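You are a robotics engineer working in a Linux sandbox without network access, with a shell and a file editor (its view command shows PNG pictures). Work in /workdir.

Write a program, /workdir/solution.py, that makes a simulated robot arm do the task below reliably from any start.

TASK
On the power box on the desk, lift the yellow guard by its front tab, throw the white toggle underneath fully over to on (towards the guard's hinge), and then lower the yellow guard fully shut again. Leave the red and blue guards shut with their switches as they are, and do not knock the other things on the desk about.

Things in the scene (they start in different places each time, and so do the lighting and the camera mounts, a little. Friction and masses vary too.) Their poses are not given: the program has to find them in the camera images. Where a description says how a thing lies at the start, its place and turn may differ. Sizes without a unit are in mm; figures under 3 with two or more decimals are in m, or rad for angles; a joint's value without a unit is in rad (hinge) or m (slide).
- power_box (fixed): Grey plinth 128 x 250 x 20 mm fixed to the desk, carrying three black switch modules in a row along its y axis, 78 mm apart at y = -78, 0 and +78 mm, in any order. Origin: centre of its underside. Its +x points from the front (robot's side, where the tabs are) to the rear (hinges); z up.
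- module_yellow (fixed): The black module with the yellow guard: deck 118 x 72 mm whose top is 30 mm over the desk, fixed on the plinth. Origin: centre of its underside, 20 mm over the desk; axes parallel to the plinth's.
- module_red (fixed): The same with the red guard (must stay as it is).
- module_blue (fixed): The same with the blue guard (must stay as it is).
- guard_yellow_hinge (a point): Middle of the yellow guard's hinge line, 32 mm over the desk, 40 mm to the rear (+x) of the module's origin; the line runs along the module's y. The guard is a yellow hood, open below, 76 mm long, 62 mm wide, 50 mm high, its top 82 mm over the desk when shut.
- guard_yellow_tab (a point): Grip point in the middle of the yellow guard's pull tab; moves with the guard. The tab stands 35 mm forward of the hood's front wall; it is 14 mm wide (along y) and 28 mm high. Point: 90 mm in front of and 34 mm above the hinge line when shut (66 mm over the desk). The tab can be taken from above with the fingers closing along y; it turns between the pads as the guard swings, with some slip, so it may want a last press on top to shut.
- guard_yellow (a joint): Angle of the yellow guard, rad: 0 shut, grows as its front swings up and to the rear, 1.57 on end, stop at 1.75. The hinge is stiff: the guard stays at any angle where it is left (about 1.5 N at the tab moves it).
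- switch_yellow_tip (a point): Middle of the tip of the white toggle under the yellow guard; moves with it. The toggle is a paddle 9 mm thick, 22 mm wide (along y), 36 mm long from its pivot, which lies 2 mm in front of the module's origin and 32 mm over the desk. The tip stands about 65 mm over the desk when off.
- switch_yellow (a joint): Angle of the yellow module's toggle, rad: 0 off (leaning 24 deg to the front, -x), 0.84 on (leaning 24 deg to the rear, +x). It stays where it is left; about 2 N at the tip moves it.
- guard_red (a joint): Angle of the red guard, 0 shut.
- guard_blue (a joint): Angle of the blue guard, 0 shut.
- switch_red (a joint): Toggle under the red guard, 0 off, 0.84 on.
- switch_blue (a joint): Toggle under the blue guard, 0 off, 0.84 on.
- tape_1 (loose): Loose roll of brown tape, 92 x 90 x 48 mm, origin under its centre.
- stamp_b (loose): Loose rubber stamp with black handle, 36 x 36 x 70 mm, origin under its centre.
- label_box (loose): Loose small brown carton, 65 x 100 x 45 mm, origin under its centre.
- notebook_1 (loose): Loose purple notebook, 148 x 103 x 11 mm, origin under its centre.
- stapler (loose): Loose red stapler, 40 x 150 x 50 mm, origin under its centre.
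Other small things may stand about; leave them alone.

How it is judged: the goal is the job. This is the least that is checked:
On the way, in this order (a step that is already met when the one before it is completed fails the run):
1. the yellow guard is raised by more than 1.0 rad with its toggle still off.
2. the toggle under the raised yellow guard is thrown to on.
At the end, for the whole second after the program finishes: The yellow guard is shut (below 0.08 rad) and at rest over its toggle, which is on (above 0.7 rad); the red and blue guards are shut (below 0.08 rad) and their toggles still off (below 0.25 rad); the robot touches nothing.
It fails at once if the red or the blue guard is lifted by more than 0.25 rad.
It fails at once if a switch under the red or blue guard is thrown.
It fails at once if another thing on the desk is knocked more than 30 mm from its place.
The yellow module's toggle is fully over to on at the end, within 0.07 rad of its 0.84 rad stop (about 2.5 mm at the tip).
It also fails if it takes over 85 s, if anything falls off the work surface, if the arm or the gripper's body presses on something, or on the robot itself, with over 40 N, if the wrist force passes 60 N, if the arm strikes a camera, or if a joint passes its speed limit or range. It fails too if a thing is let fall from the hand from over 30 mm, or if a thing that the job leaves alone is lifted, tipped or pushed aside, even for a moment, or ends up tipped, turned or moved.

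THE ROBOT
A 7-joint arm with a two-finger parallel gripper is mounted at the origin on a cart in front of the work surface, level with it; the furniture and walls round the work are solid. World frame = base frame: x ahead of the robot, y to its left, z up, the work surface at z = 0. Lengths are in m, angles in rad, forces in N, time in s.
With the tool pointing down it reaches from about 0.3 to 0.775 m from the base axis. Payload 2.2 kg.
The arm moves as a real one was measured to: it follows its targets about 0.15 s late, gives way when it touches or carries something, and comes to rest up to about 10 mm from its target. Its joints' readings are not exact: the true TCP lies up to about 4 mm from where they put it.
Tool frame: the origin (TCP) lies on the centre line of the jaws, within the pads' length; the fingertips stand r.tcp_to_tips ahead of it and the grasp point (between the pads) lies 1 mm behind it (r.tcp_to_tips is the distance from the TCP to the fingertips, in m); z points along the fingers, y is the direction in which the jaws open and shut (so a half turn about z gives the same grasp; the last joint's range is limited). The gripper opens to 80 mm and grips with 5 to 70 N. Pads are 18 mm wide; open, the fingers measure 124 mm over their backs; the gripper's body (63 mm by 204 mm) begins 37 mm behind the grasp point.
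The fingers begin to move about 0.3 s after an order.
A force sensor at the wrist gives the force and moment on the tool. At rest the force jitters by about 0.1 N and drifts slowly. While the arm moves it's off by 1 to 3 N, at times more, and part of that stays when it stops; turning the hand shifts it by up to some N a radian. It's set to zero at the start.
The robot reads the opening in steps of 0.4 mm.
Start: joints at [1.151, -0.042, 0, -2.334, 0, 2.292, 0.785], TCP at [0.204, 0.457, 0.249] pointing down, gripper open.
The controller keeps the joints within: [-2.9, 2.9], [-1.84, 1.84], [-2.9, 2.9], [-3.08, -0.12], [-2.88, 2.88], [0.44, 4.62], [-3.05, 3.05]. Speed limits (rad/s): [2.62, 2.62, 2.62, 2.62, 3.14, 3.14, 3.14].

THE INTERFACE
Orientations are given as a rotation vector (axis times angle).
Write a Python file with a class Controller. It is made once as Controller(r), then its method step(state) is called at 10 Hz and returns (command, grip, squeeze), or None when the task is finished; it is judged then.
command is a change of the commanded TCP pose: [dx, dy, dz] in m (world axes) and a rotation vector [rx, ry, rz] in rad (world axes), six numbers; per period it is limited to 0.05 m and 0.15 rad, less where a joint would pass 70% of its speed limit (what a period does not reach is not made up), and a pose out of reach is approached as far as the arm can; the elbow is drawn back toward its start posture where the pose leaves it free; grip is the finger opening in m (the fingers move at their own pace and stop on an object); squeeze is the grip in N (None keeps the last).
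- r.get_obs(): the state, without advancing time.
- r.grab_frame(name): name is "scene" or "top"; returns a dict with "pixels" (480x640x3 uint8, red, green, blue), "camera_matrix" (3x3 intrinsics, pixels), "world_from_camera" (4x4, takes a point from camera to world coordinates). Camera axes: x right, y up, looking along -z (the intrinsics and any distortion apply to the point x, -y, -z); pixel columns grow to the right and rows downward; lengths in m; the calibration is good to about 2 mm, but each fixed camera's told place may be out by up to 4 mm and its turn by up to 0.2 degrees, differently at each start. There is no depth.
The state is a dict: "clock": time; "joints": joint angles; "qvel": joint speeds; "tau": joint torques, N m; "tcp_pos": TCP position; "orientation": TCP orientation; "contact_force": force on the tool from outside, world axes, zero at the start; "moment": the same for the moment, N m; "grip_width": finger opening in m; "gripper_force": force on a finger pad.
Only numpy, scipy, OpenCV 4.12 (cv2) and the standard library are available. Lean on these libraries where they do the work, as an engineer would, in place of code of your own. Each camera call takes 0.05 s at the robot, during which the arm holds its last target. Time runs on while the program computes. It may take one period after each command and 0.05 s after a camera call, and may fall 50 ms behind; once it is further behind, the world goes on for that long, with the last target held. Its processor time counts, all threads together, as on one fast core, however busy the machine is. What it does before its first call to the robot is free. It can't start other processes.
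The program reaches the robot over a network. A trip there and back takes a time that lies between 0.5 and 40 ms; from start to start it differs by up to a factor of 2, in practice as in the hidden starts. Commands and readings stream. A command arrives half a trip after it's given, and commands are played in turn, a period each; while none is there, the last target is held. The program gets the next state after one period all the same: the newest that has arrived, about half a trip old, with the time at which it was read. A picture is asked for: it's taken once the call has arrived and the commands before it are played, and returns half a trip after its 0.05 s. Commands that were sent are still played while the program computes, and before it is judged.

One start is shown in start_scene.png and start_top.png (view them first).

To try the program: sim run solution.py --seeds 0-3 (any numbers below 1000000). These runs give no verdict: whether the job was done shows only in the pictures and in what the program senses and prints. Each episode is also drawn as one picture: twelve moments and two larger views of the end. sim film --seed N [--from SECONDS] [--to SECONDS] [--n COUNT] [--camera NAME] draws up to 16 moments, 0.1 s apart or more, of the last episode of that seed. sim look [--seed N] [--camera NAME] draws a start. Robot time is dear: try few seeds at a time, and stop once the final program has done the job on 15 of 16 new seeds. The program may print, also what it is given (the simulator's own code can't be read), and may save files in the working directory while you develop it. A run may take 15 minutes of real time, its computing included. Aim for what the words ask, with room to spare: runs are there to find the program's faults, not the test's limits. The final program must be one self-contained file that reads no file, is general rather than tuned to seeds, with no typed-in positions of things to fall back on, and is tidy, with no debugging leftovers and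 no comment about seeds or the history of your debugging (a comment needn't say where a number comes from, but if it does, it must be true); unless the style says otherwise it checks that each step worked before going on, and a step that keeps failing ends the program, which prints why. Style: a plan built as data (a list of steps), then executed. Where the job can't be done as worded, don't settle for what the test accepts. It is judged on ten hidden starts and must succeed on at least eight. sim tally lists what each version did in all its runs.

View /workdir/start_scene.png

View /workdir/start_top.png

```bash
cd /workdir; ls -la; sim --help; sim run --help; sim look --help; sim film --help; nproc; python3 -c "import scipy, cv2, numpy; print(scipy.__version__, cv2.__version__, numpy.__version__)"
```

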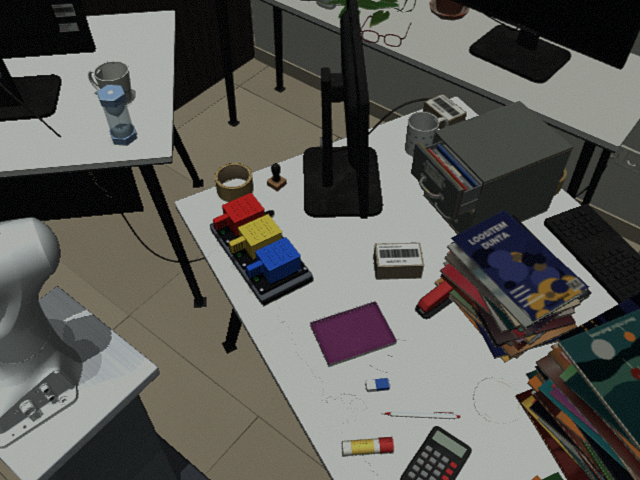

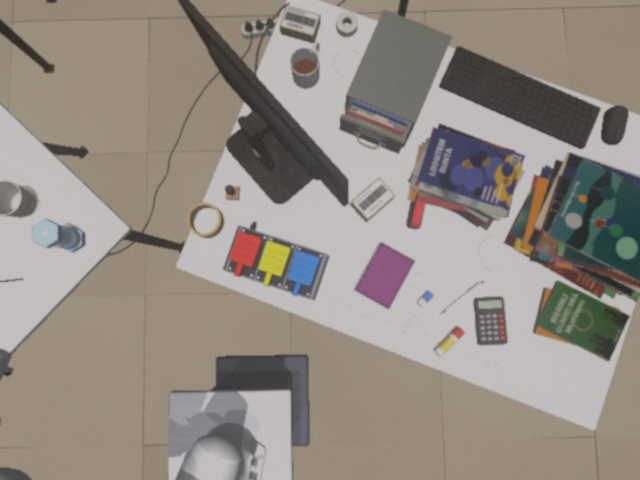

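```text
total 976
drwxr-xr-x  3 agent agent   4096 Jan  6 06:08 .
drwxr-xr-x 23 root  root    4096 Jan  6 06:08 ..
drwxr-xr-x  2 agent agent   4096 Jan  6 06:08 pics
-rw-r--r--  1 agent agent 547244 Jan  1  1970 start_scene.png
-rw-r--r--  1 agent agent 436396 Jan  1  1970 start_top.png
usage: sim [-h] {run,look,film,tally} ...

positional arguments:
  {run,look,film,tally}

options:
  -h, --help            show this help message and exit
usage: sim run [-h] [--seeds SEEDS] [--film] program

positional arguments:
  program

options:
  -h, --help     show this help message and exit
  --seeds SEEDS
  --film
usage: sim look [-h] [--seed SEED] [--camera CAMERA]

options:
  -h, --help       show this help message and exit
  --seed SEED
  --camera CAMERA
usage: sim film [-h] [--seed SEED] [--from START] [--to STOP] [--n N]
                [--camera CAMERA]

options:
  -h, --help       show this help message and exit
  --seed SEED
  --from START
  --to STOP
  --n N
  --camera CAMERA
4
1.16.1 4.12.0 2.3.5
```

```bash
cd /workdir; for s in 0 1 2 3 4 5; do sim look --seed $s --camera top; sim look --seed $s --camera scene; done; ls -la pics; sim tally
```

```text
picture: /workdir/pics/look_1.png
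picture: /workdir/pics/look_2.png
picture: /workdir/pics/look_3.png
picture: /workdir/pics/look_4.png
picture: /workdir/pics/look_5.png
picture: /workdir/pics/look_6.png
picture: /workdir/pics/look_7.png
picture: /workdir/pics/look_8.png
picture: /workdir/pics/look_9.png
picture: /workdir/pics/look_10.png
picture: /workdir/pics/look_11.png
picture: /workdir/pics/look_12.png
total 5836
drwxr-xr-x 2 agent agent   4096 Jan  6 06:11 .
drwxr-xr-x 3 agent agent   4096 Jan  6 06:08 ..
-rw-r--r-- 1 agent agent 445235 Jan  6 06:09 look_1.png
-rw-r--r-- 1 agent agent 540898 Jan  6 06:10 look_10.png
-rw-r--r-- 1 agent agent 444242 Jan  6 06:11 look_11.png
-rw-r--r-- 1 agent agent 551906 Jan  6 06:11 look_12.png
-rw-r--r-- 1 agent agent 533072 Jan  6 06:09 look_2.png
-rw-r--r-- 1 agent agent 445044 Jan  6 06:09 look_3.png
-rw-r--r-- 1 agent agent 547308 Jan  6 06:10 look_4.png
-rw-r--r-- 1 agent agent 445029 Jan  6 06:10 look_5.png
-rw-r--r-- 1 agent agent 549276 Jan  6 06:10 look_6.png
-rw-r--r-- 1 agent agent 445600 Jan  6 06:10 look_7.png
-rw-r--r-- 1 agent agent 549347 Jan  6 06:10 look_8.png
-rw-r--r-- 1 agent agent 444965 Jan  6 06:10 look_9.png
no runs yet
```

```bash
cd /workdir; python3 -c "
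import cv2,numpy as np
t=[cv2.imread(f'pics/look_{i}.png') for i in range(1,13)]
print(t[0].shape)
cv2.imwrite('m_top.png',np.vstack([np.hstack(t[0:6:2]),np.hstack(t[6::2])]))
cv2.imwrite('m_sc.png',np.vstack([np.hstack(t[1:6:2]),np.hstack(t[7::2])]))
"
```

View /workdir/m_top.png

View /workdir/m_sc.png

```text
(480, 640, 3)
```

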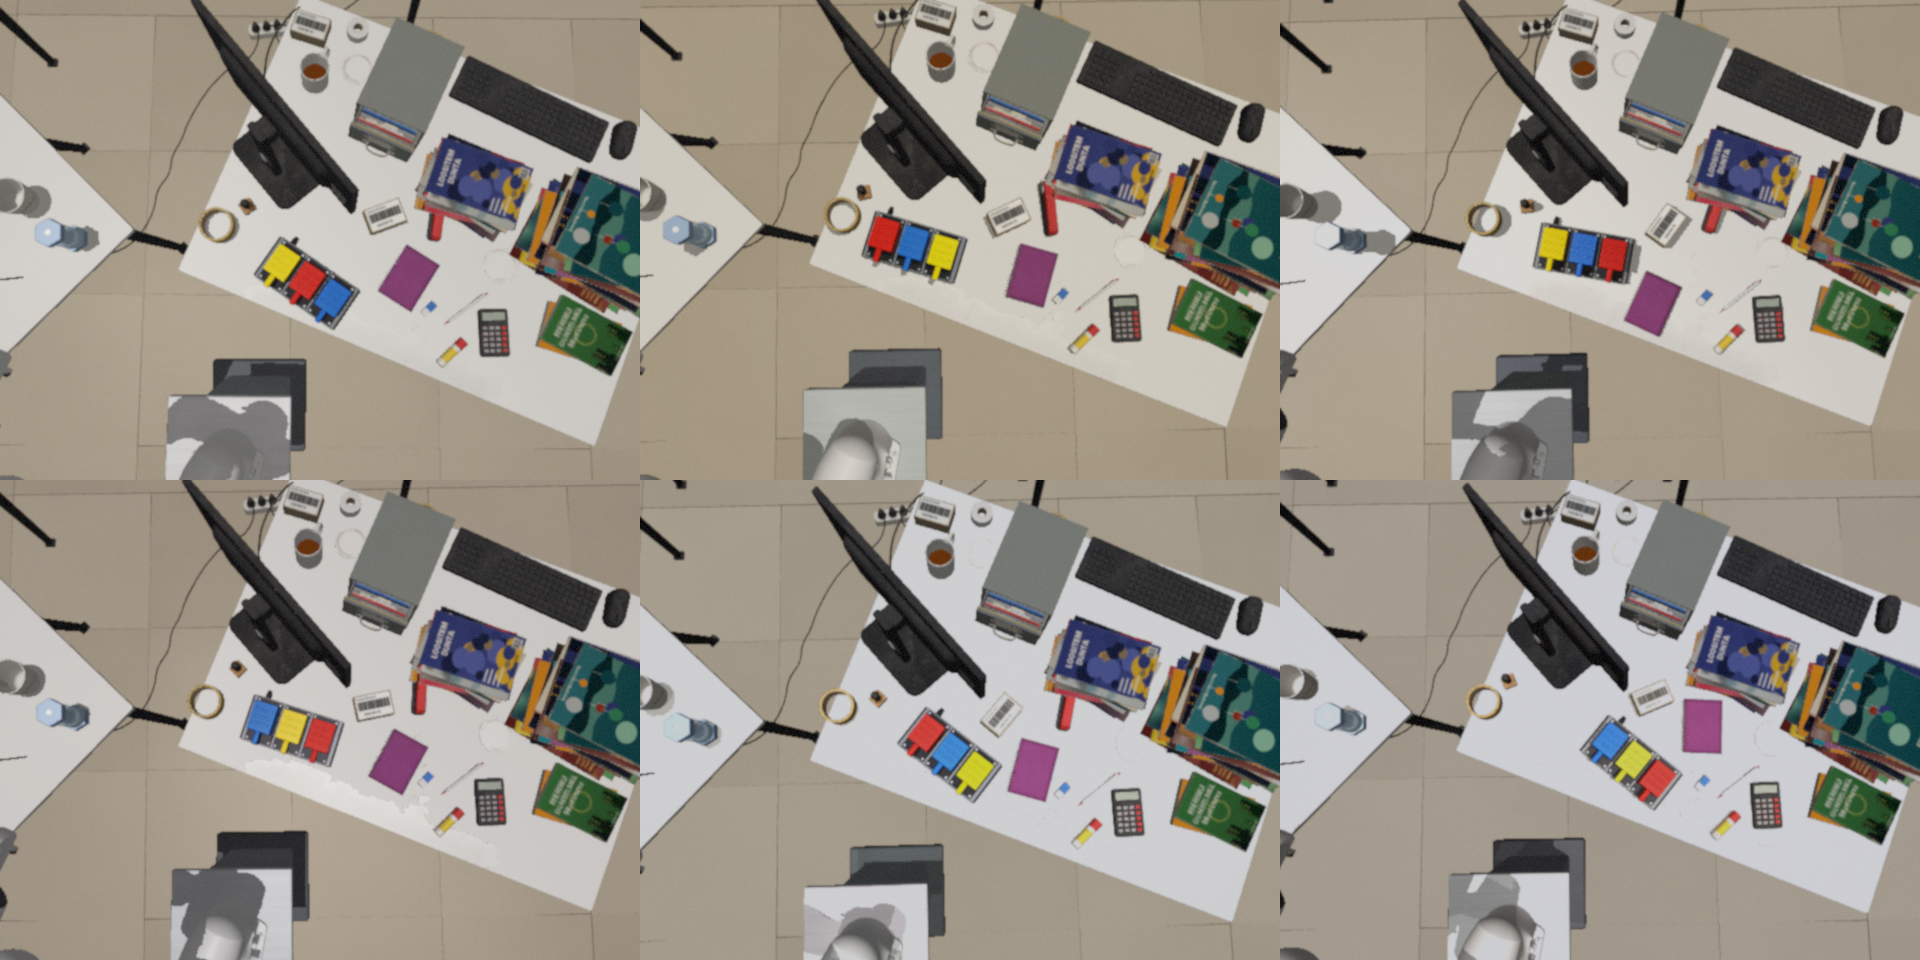

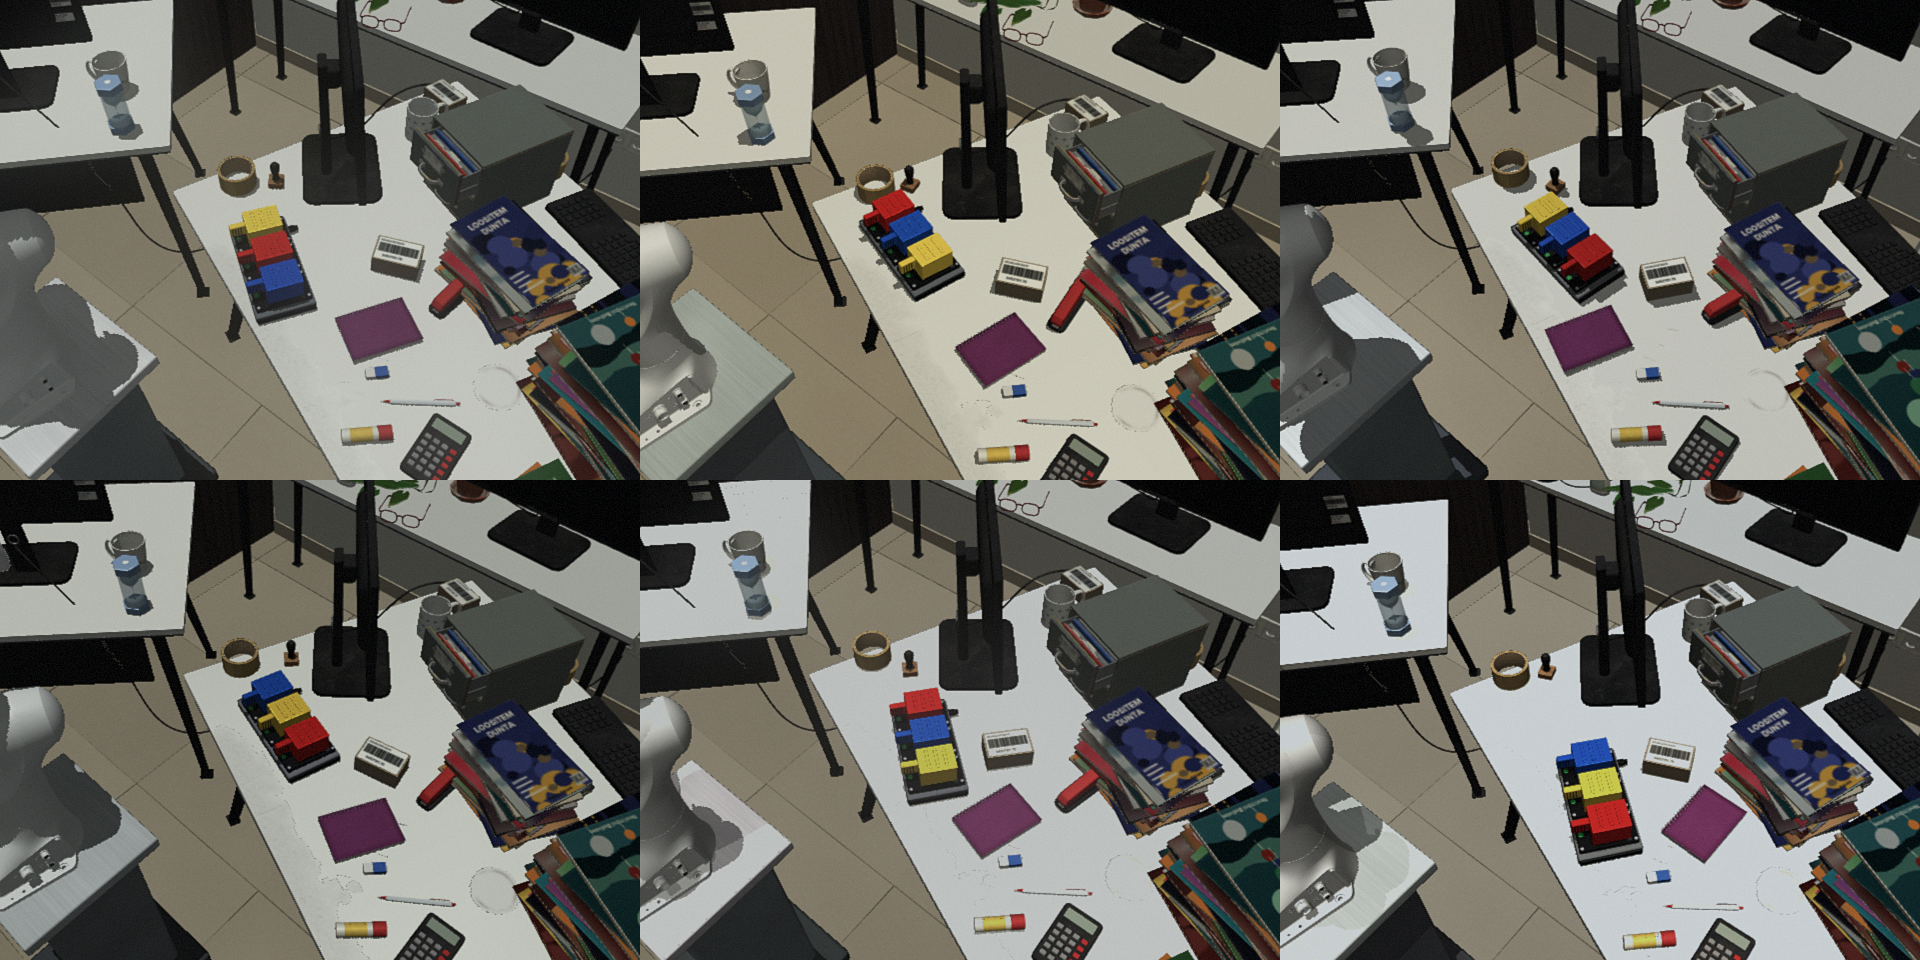

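```bash
cd /workdir; mkdir -p data; cat > cap.py <<'E'
import numpy as np, glob, pickle
class Controller:
    def __init__(s,r):
        s.r=r
        print([a for a in dir(r) if not a.startswith('_')], r.tcp_to_tips)
        d={n:[r.grab_frame(n) for _ in range(3)] for n in('top','scene')}
        d['obs']=r.get_obs()
        k=len(glob.glob('/workdir/data/cap*.pkl'))
        pickle.dump(d,open(f'/workdir/data/cap{k}.pkl','wb'))
        if k==0:
            print(d['obs'])
            for n in('top','scene'): print({a:b for a,b in d[n][0].items() if a!='pixels'})
    def step(s,st): return None
E
time sim run cap.py --seeds 0-5; ls data
```

```text
seed 0: ran (1.68 s)
  peaks (forces smoothed over 0.04 s; joint_speed as a share of its limit): {'wrist_N': 0.03, 'joint_speed': 0.0}
  printed:
    ['Unreachable', 'get_obs', 'grab_frame', 'tcp_to_tips'] 0.008
seed 1: ran (1.67 s)
  peaks (forces smoothed over 0.04 s; joint_speed as a share of its limit): {'wrist_N': 0.03, 'joint_speed': 0.0}
  printed:
    ['Unreachable', 'get_obs', 'grab_frame', 'tcp_to_tips'] 0.008
    {'clock': 0.375, 'joints': array([ 1.15089481e+00, -4.26075110e-02,  9.81035987e-05, -2.33728295e+00,
           -4.43506371e-08,  2.29224903e+00,  7.85410986e-01]), 'qvel': array([-0.00110275,  0.0015726 ,  0.00232743, -0.00219253, -0.00018343,
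            0.00333197,  0.00211169]), 'tau': array([ 4.27614982e-03, -2.69874947e+01, -3.83185250e-02,  2.13447583e+01,
            4.68407281e-01,  2.46009971e+00,  3.60676333e-02]), 'tcp_pos': array([0.20330213, 0.45548945, 0.24830517]), 'orientation': array([ 2.63445165,  1.70907599, -0.0031925 ]), 'contact_force': array([-0.1612649 , -0.01976813, -0.13673176]), 'moment': array([-0.00697584,  0.00077491, -0.00185436]), 'gripper_force': 0.0, 'grip_width': 0.080514}
    {'camera_matrix': array([[515.17667554,   0.        , 323.19966481],
           [  0.        , 515.17667554, 242.91852679],
           [  0.        ,   0.        ,   1.        ]]), 'world_from_camera': array([[-0.01933315,  0.99652356, -0.08103717,  0.41171827],
           [-0.99979304, -0.01875575,  0.0078803 , -0.25183426],
           [ 0.00633299,  0.08117275,  0.99667993,  1.37334223],
           [ 0.        ,  0.        ,  0.        ,  1.        ]])}
    {'camera_matrix': array([[636.79619806,   0.        , 319.19984014],
           [  0.        , 636.79619806, 244.35181197],
           [  0.        ,   0.        ,   1.        ]]), 'world_from_camera': array([[ 0.62807058,  0.59991903, -0.49560519, -0.11170987],
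           [-0.7781516 ,  0.48197611, -0.40271468, -0.79056418],
           [-0.00272634,  0.63858922,  0.76954297,  1.10711357],
           [ 0.        ,  0.        ,  0.        ,  1.        ]])}
seed 2: ran (1.69 s)
  peaks (forces smoothed over 0.04 s; joint_speed as a share of its limit): {'wrist_N': 0.03, 'joint_speed': 0.0}
  printed:
    ['Unreachable', 'get_obs', 'grab_frame', 'tcp_to_tips'] 0.008
seed 3: ran (1.68 s)
  peaks (forces smoothed over 0.04 s; joint_speed as a share of its limit): {'wrist_N': 0.03, 'joint_speed': 0.0}
  printed:
    ['Unreachable', 'get_obs', 'grab_frame', 'tcp_to_tips'] 0.008
seed 4: ran (1.69 s)
  peaks (forces smoothed over 0.04 s; joint_speed as a share of its limit): {'wrist_N': 0.03, 'joint_speed': 0.0}
  printed:
    ['Unreachable', 'get_obs', 'grab_frame', 'tcp_to_tips'] 0.008
seed 5: ran (1.67 s)
  peaks (forces smoothed over 0.04 s; joint_speed as a share of its limit): {'wrist_N': 0.03, 'joint_speed': 0.0}
  printed:
    ['Unreachable', 'get_obs', 'grab_frame', 'tcp_to_tips'] 0.008
6 run
cap0.pkl
cap1.pkl
cap2.pkl
cap3.pkl
cap4.pkl
cap5.pkl

real	0m34.961s
user	0m0.077s
sys	0m0.020s
```

```bash
cd /workdir; cat > crops.py <<'E'
import pickle,cv2,numpy as np
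rows=[]
for n in('top','scene'):
  row=[]
  for k in range(6):
    d=pickle.load(open(f'data/cap{k}.pkl','rb'))
    im=np.mean([f['pixels'] for f in d[n]],0).astype(np.uint8)
    print(n,np.std(d[n][0]['pixels'].astype(float)-d[n][1]['pixels']))
    h=cv2.cvtColor(im,cv2.COLOR_RGB2HSV)
    m=((h[...,0]>22)&(h[...,0]<35)&(h[...,1]>130)&(h[...,2]>80)).astype(np.uint8)
    _,l,s,c=cv2.connectedComponentsWithStats(m); i=1+np.argmax(s[1:,4]); x,y=c[i].astype(int)
    row.append(cv2.resize(im[y-64:y+64,x-64:x+64,::-1],None,fx=5,fy=5,interpolation=cv2.INTER_CUBIC))
  cv2.imwrite(f'c_{n}.png',np.vstack([np.hstack(row[:3]),np.hstack(row[3:])]))
E
python3 crops.py
```

View /workdir/c_top.png

View /workdir/c_scene.png

```text
top 2.287916112175521
top 2.241651643723721
top 2.1982081264030606
top 2.2658087988144504
top 2.2276118601303607
top 2.2451538460120504
scene 3.3821159456647667
scene 3.5039749563348943
scene 3.1554788202371555
scene 3.4226075269142546
scene 3.2385070100792266
scene 3.4005176236490926
```

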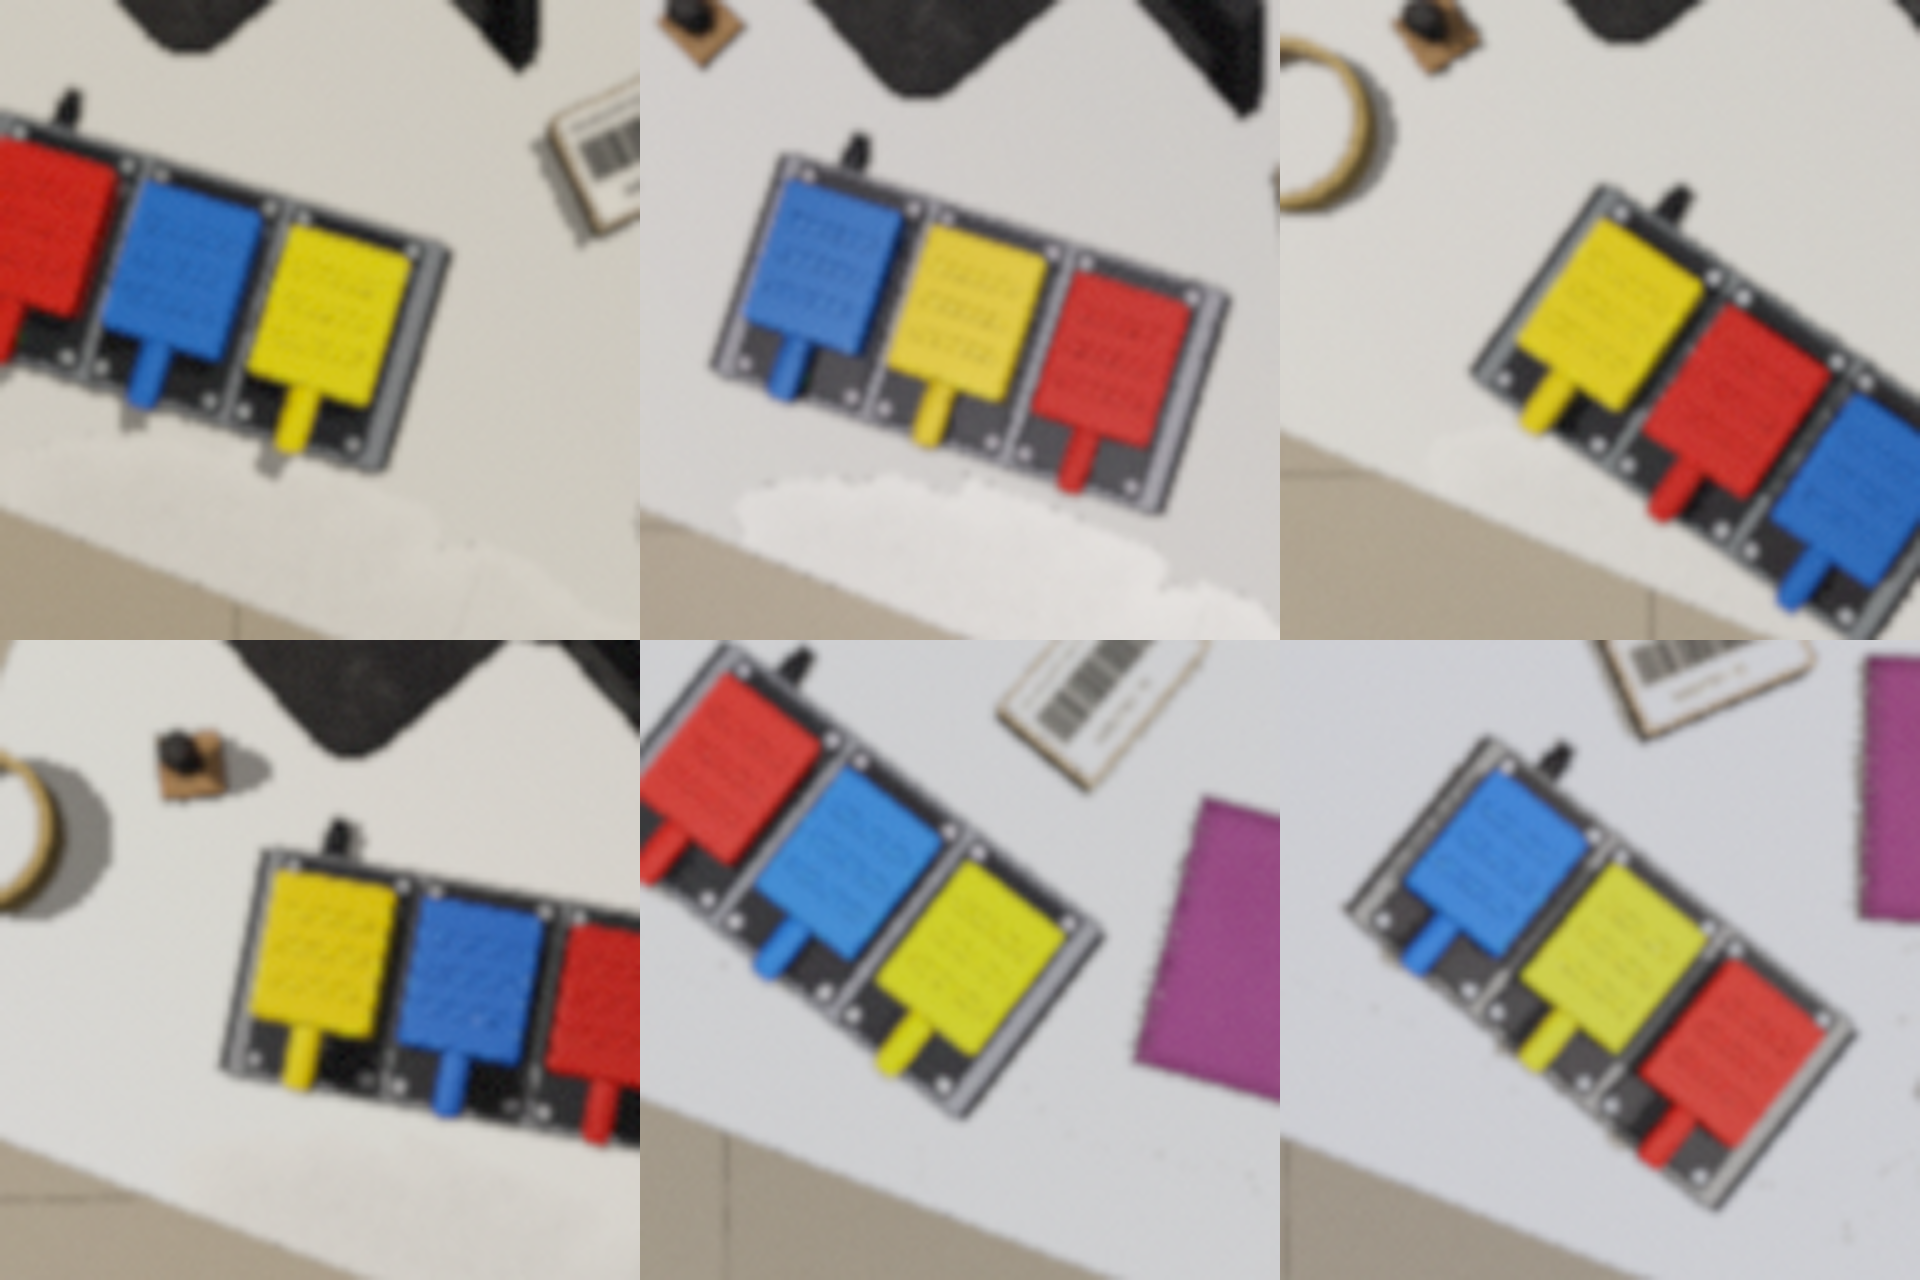

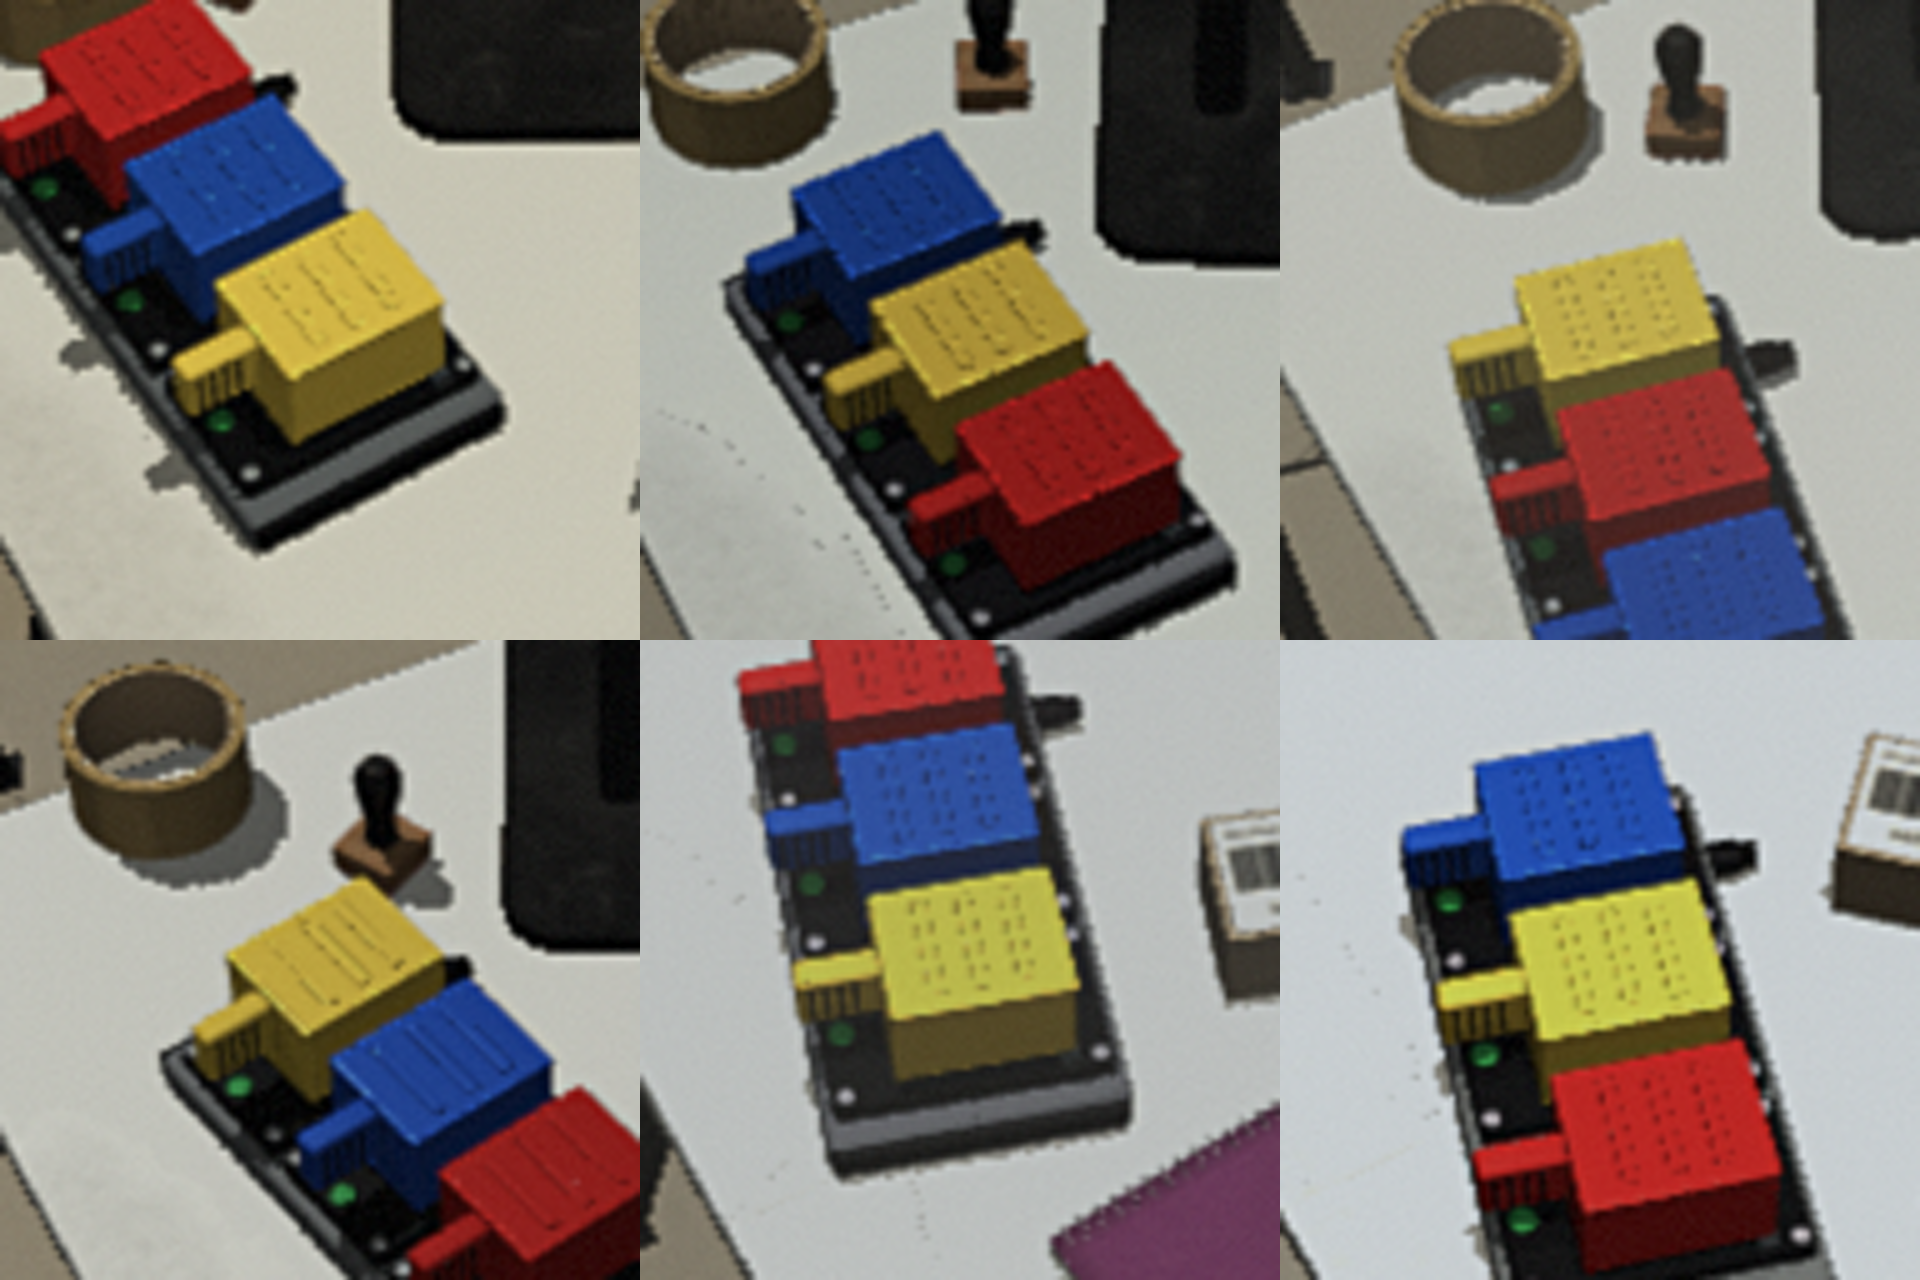

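```bash
cd /workdir; cat > vis.py <<'E'
import pickle,cv2,numpy as np,time
from scipy.optimize import least_squares
from scipy import ndimage
def load(k):
    d=pickle.load(open(f'data/cap{k}.pkl','rb'))
    return {n:dict(d[n][0],pixels=np.mean([f['pixels'] for f in d[n]],0).astype(np.uint8)) for n in('top','scene')}
def proj(f,P):
    T=f['world_from_camera'];c=(np.atleast_2d(P)-T[:3,3])@T[:3,:3]*[1,-1,-1]
    u=c@f['camera_matrix'].T;return u[:,:2]/u[:,2:]
def back(f,uv,z):
    T=f['world_from_camera'];d=T[:3,:3]@(np.linalg.solve(f['camera_matrix'],[*uv,1])*[1,-1,-1])
    return T[:3,3]+d*(z-T[2,3])/d[2]
if __name__=='__main__':
    F=load(1)
    a=cv2.resize(F['top']['pixels'][0:260,160:420,::-1],None,fx=4,fy=4,interpolation=cv2.INTER_CUBIC)
    b=cv2.resize(F['scene']['pixels'][0:260,220:480,::-1],None,fx=4,fy=4,interpolation=cv2.INTER_CUBIC)
    im=np.hstack([a,b]); im=(255*(im/255.)**0.5).astype(np.uint8)
    cv2.imwrite('mon.png',im)
    for k in range(6):
        F=load(k)
        for n in F:
            h=cv2.cvtColor(F[n]['pixels'],cv2.COLOR_RGB2HSV)
            out=[]
            for lo,hi in((20,38),(95,120),(170,188)):
                H=h[...,0].astype(int);H[H<10]+=180
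                m=((H>lo)&(H<hi)&(h[...,1]>120)&(h[...,2]>50)).astype(np.uint8)
                _,l,s,c=cv2.connectedComponentsWithStats(m)
                out.append([(int(s[i,4]),back(F[n],c[i],.075)[:2].round(3).tolist(),np.median(h[l==i],0).tolist()) for i in 1+np.argsort(-s[1:,4])[:2]])
            print(k,n);[print('   ',o) for o in out]
E
python3 vis.py
```

View /workdir/mon.png

```text
0 top
    [(953, [0.491, -0.208], [28.0, 227.0, 210.0]), (212, [0.658, -0.712], [22.0, 199.0, 181.0])]
    [(1769, [0.732, -0.602], [116.0, 131.0, 93.0]), (931, [0.515, -0.135], [107.0, 192.0, 180.0])]
    [(981, [0.538, -0.061], [2.0, 217.0, 194.0]), (697, [0.604, -0.503], [1.0, 174.0, 172.0])]
0 scene
    [(1551, [0.486, -0.219], [24.0, 173.0, 196.0]), (311, [0.242, -0.583], [22.0, 160.0, 176.0])]
    [(1905, [0.8, -0.566], [116.0, 141.0, 54.0]), (1187, [0.513, -0.14], [110.0, 204.0, 141.0])]
    [(1127, [0.537, -0.065], [1.0, 210.0, 164.0]), (690, [0.571, -0.51], [1.0, 186.0, 140.0])]
1 top
    [(836, [0.517, -0.17], [25.0, 175.0, 217.0]), (204, [0.662, -0.721], [21.5, 193.5, 175.0])]
    [(2000, [0.733, -0.614], [116.0, 134.0, 96.0]), (848, [0.541, -0.097], [107.0, 162.0, 184.0])]
    [(827, [0.493, -0.243], [1.0, 184.0, 196.0]), (489, [0.603, -0.524], [1.0, 165.0, 170.0])]
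1 scene
    [(1201, [0.511, -0.169], [23.0, 175.0, 167.0]), (305, [0.241, -0.585], [23.0, 156.0, 156.0])]
    [(2539, [0.759, -0.604], [116.0, 139.0, 59.0]), (772, [0.543, -0.09], [111.0, 208.0, 119.0])]
    [(983, [0.493, -0.238], [1.0, 210.0, 139.0]), (507, [0.641, -0.545], [178.0, 167.0, 117.0])]
2 top
    [(944, [0.493, -0.136], [27.0, 212.0, 214.0]), (214, [0.664, -0.719], [22.0, 192.5, 175.0])]
    [(1935, [0.735, -0.612], [116.0, 132.0, 94.0]), (930, [0.406, -0.263], [107.0, 189.0, 182.0])]
    [(940, [0.45, -0.199], [1.0, 198.0, 195.0]), (443, [0.606, -0.539], [1.0, 164.0, 167.0])]
2 scene
    [(1093, [0.486, -0.135], [25.0, 155.0, 191.0]), (258, [0.237, -0.583], [23.0, 135.0, 173.5])]
    [(3085, [0.772, -0.592], [116.0, 132.0, 62.0]), (1233, [0.398, -0.263], [112.0, 172.0, 141.0])]
    [(1257, [0.442, -0.199], [1.0, 180.0, 154.0]), (760, [0.413, -0.884], [3.0, 134.0, 57.0])]
3 top
    [(893, [0.529, -0.126], [26.0, 223.0, 209.0]), (209, [0.665, -0.717], [22.0, 196.0, 177.0])]
    [(1836, [0.738, -0.611], [116.0, 133.0, 93.0]), (886, [0.513, -0.201], [108.0, 180.0, 181.0])]
    [(899, [0.497, -0.277], [1.0, 207.0, 183.0]), (494, [0.603, -0.546], [1.0, 167.0, 167.0])]
3 scene
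    [(1149, [0.517, -0.125], [24.0, 172.0, 182.0]), (292, [0.238, -0.58], [23.0, 157.0, 165.0])]
    [(3475, [0.765, -0.58], [116.0, 145.0, 59.0]), (914, [0.509, -0.194], [111.0, 199.0, 143.0])]
    [(1046, [0.49, -0.272], [1.0, 206.0, 143.0]), (585, [0.569, -0.558], [1.0, 182.0, 126.0])]
4 top
    [(910, [0.43, -0.286], [30.0, 202.0, 203.0]), (324, [0.664, -0.726], [22.0, 191.0, 173.0])]
    [(2378, [0.721, -0.614], [116.0, 141.0, 97.0]), (896, [0.479, -0.227], [105.0, 174.0, 205.0])]
    [(904, [0.528, -0.168], [1.0, 182.5, 203.0]), (523, [0.588, -0.537], [1.0, 164.0, 168.0])]
4 scene
    [(1576, [0.423, -0.294], [29.0, 151.0, 181.0]), (289, [0.238, -0.583], [24.0, 148.0, 186.0])]
    [(3449, [0.764, -0.59], [116.0, 136.0, 61.0]), (1080, [0.48, -0.227], [111.0, 179.0, 159.0])]
    [(1054, [0.527, -0.168], [0.0, 186.0, 175.0]), (708, [0.565, -0.55], [1.0, 166.0, 155.5])]
5 top
    [(877, [0.439, -0.33], [30.0, 164.0, 202.0]), (208, [0.66, -0.716], [22.0, 187.5, 174.0])]
    [(2672, [0.722, -0.618], [116.0, 142.0, 100.0]), (848, [0.489, -0.271], [106.0, 172.0, 207.0])]
    [(865, [0.39, -0.388], [2.0, 177.0, 203.0]), (235, [0.431, -0.87], [2.0, 156.0, 91.0])]
5 scene
    [(1495, [0.437, -0.332], [30.0, 160.0, 197.0]), (302, [0.242, -0.584], [25.0, 148.0, 196.0])]
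    [(3848, [0.767, -0.589], [116.0, 154.0, 66.0]), (1187, [0.489, -0.273], [111.0, 205.0, 173.0])]
    [(1796, [0.385, -0.396], [1.0, 208.0, 185.0]), (551, [0.642, -0.545], [177.0, 167.0, 134.0])]
```

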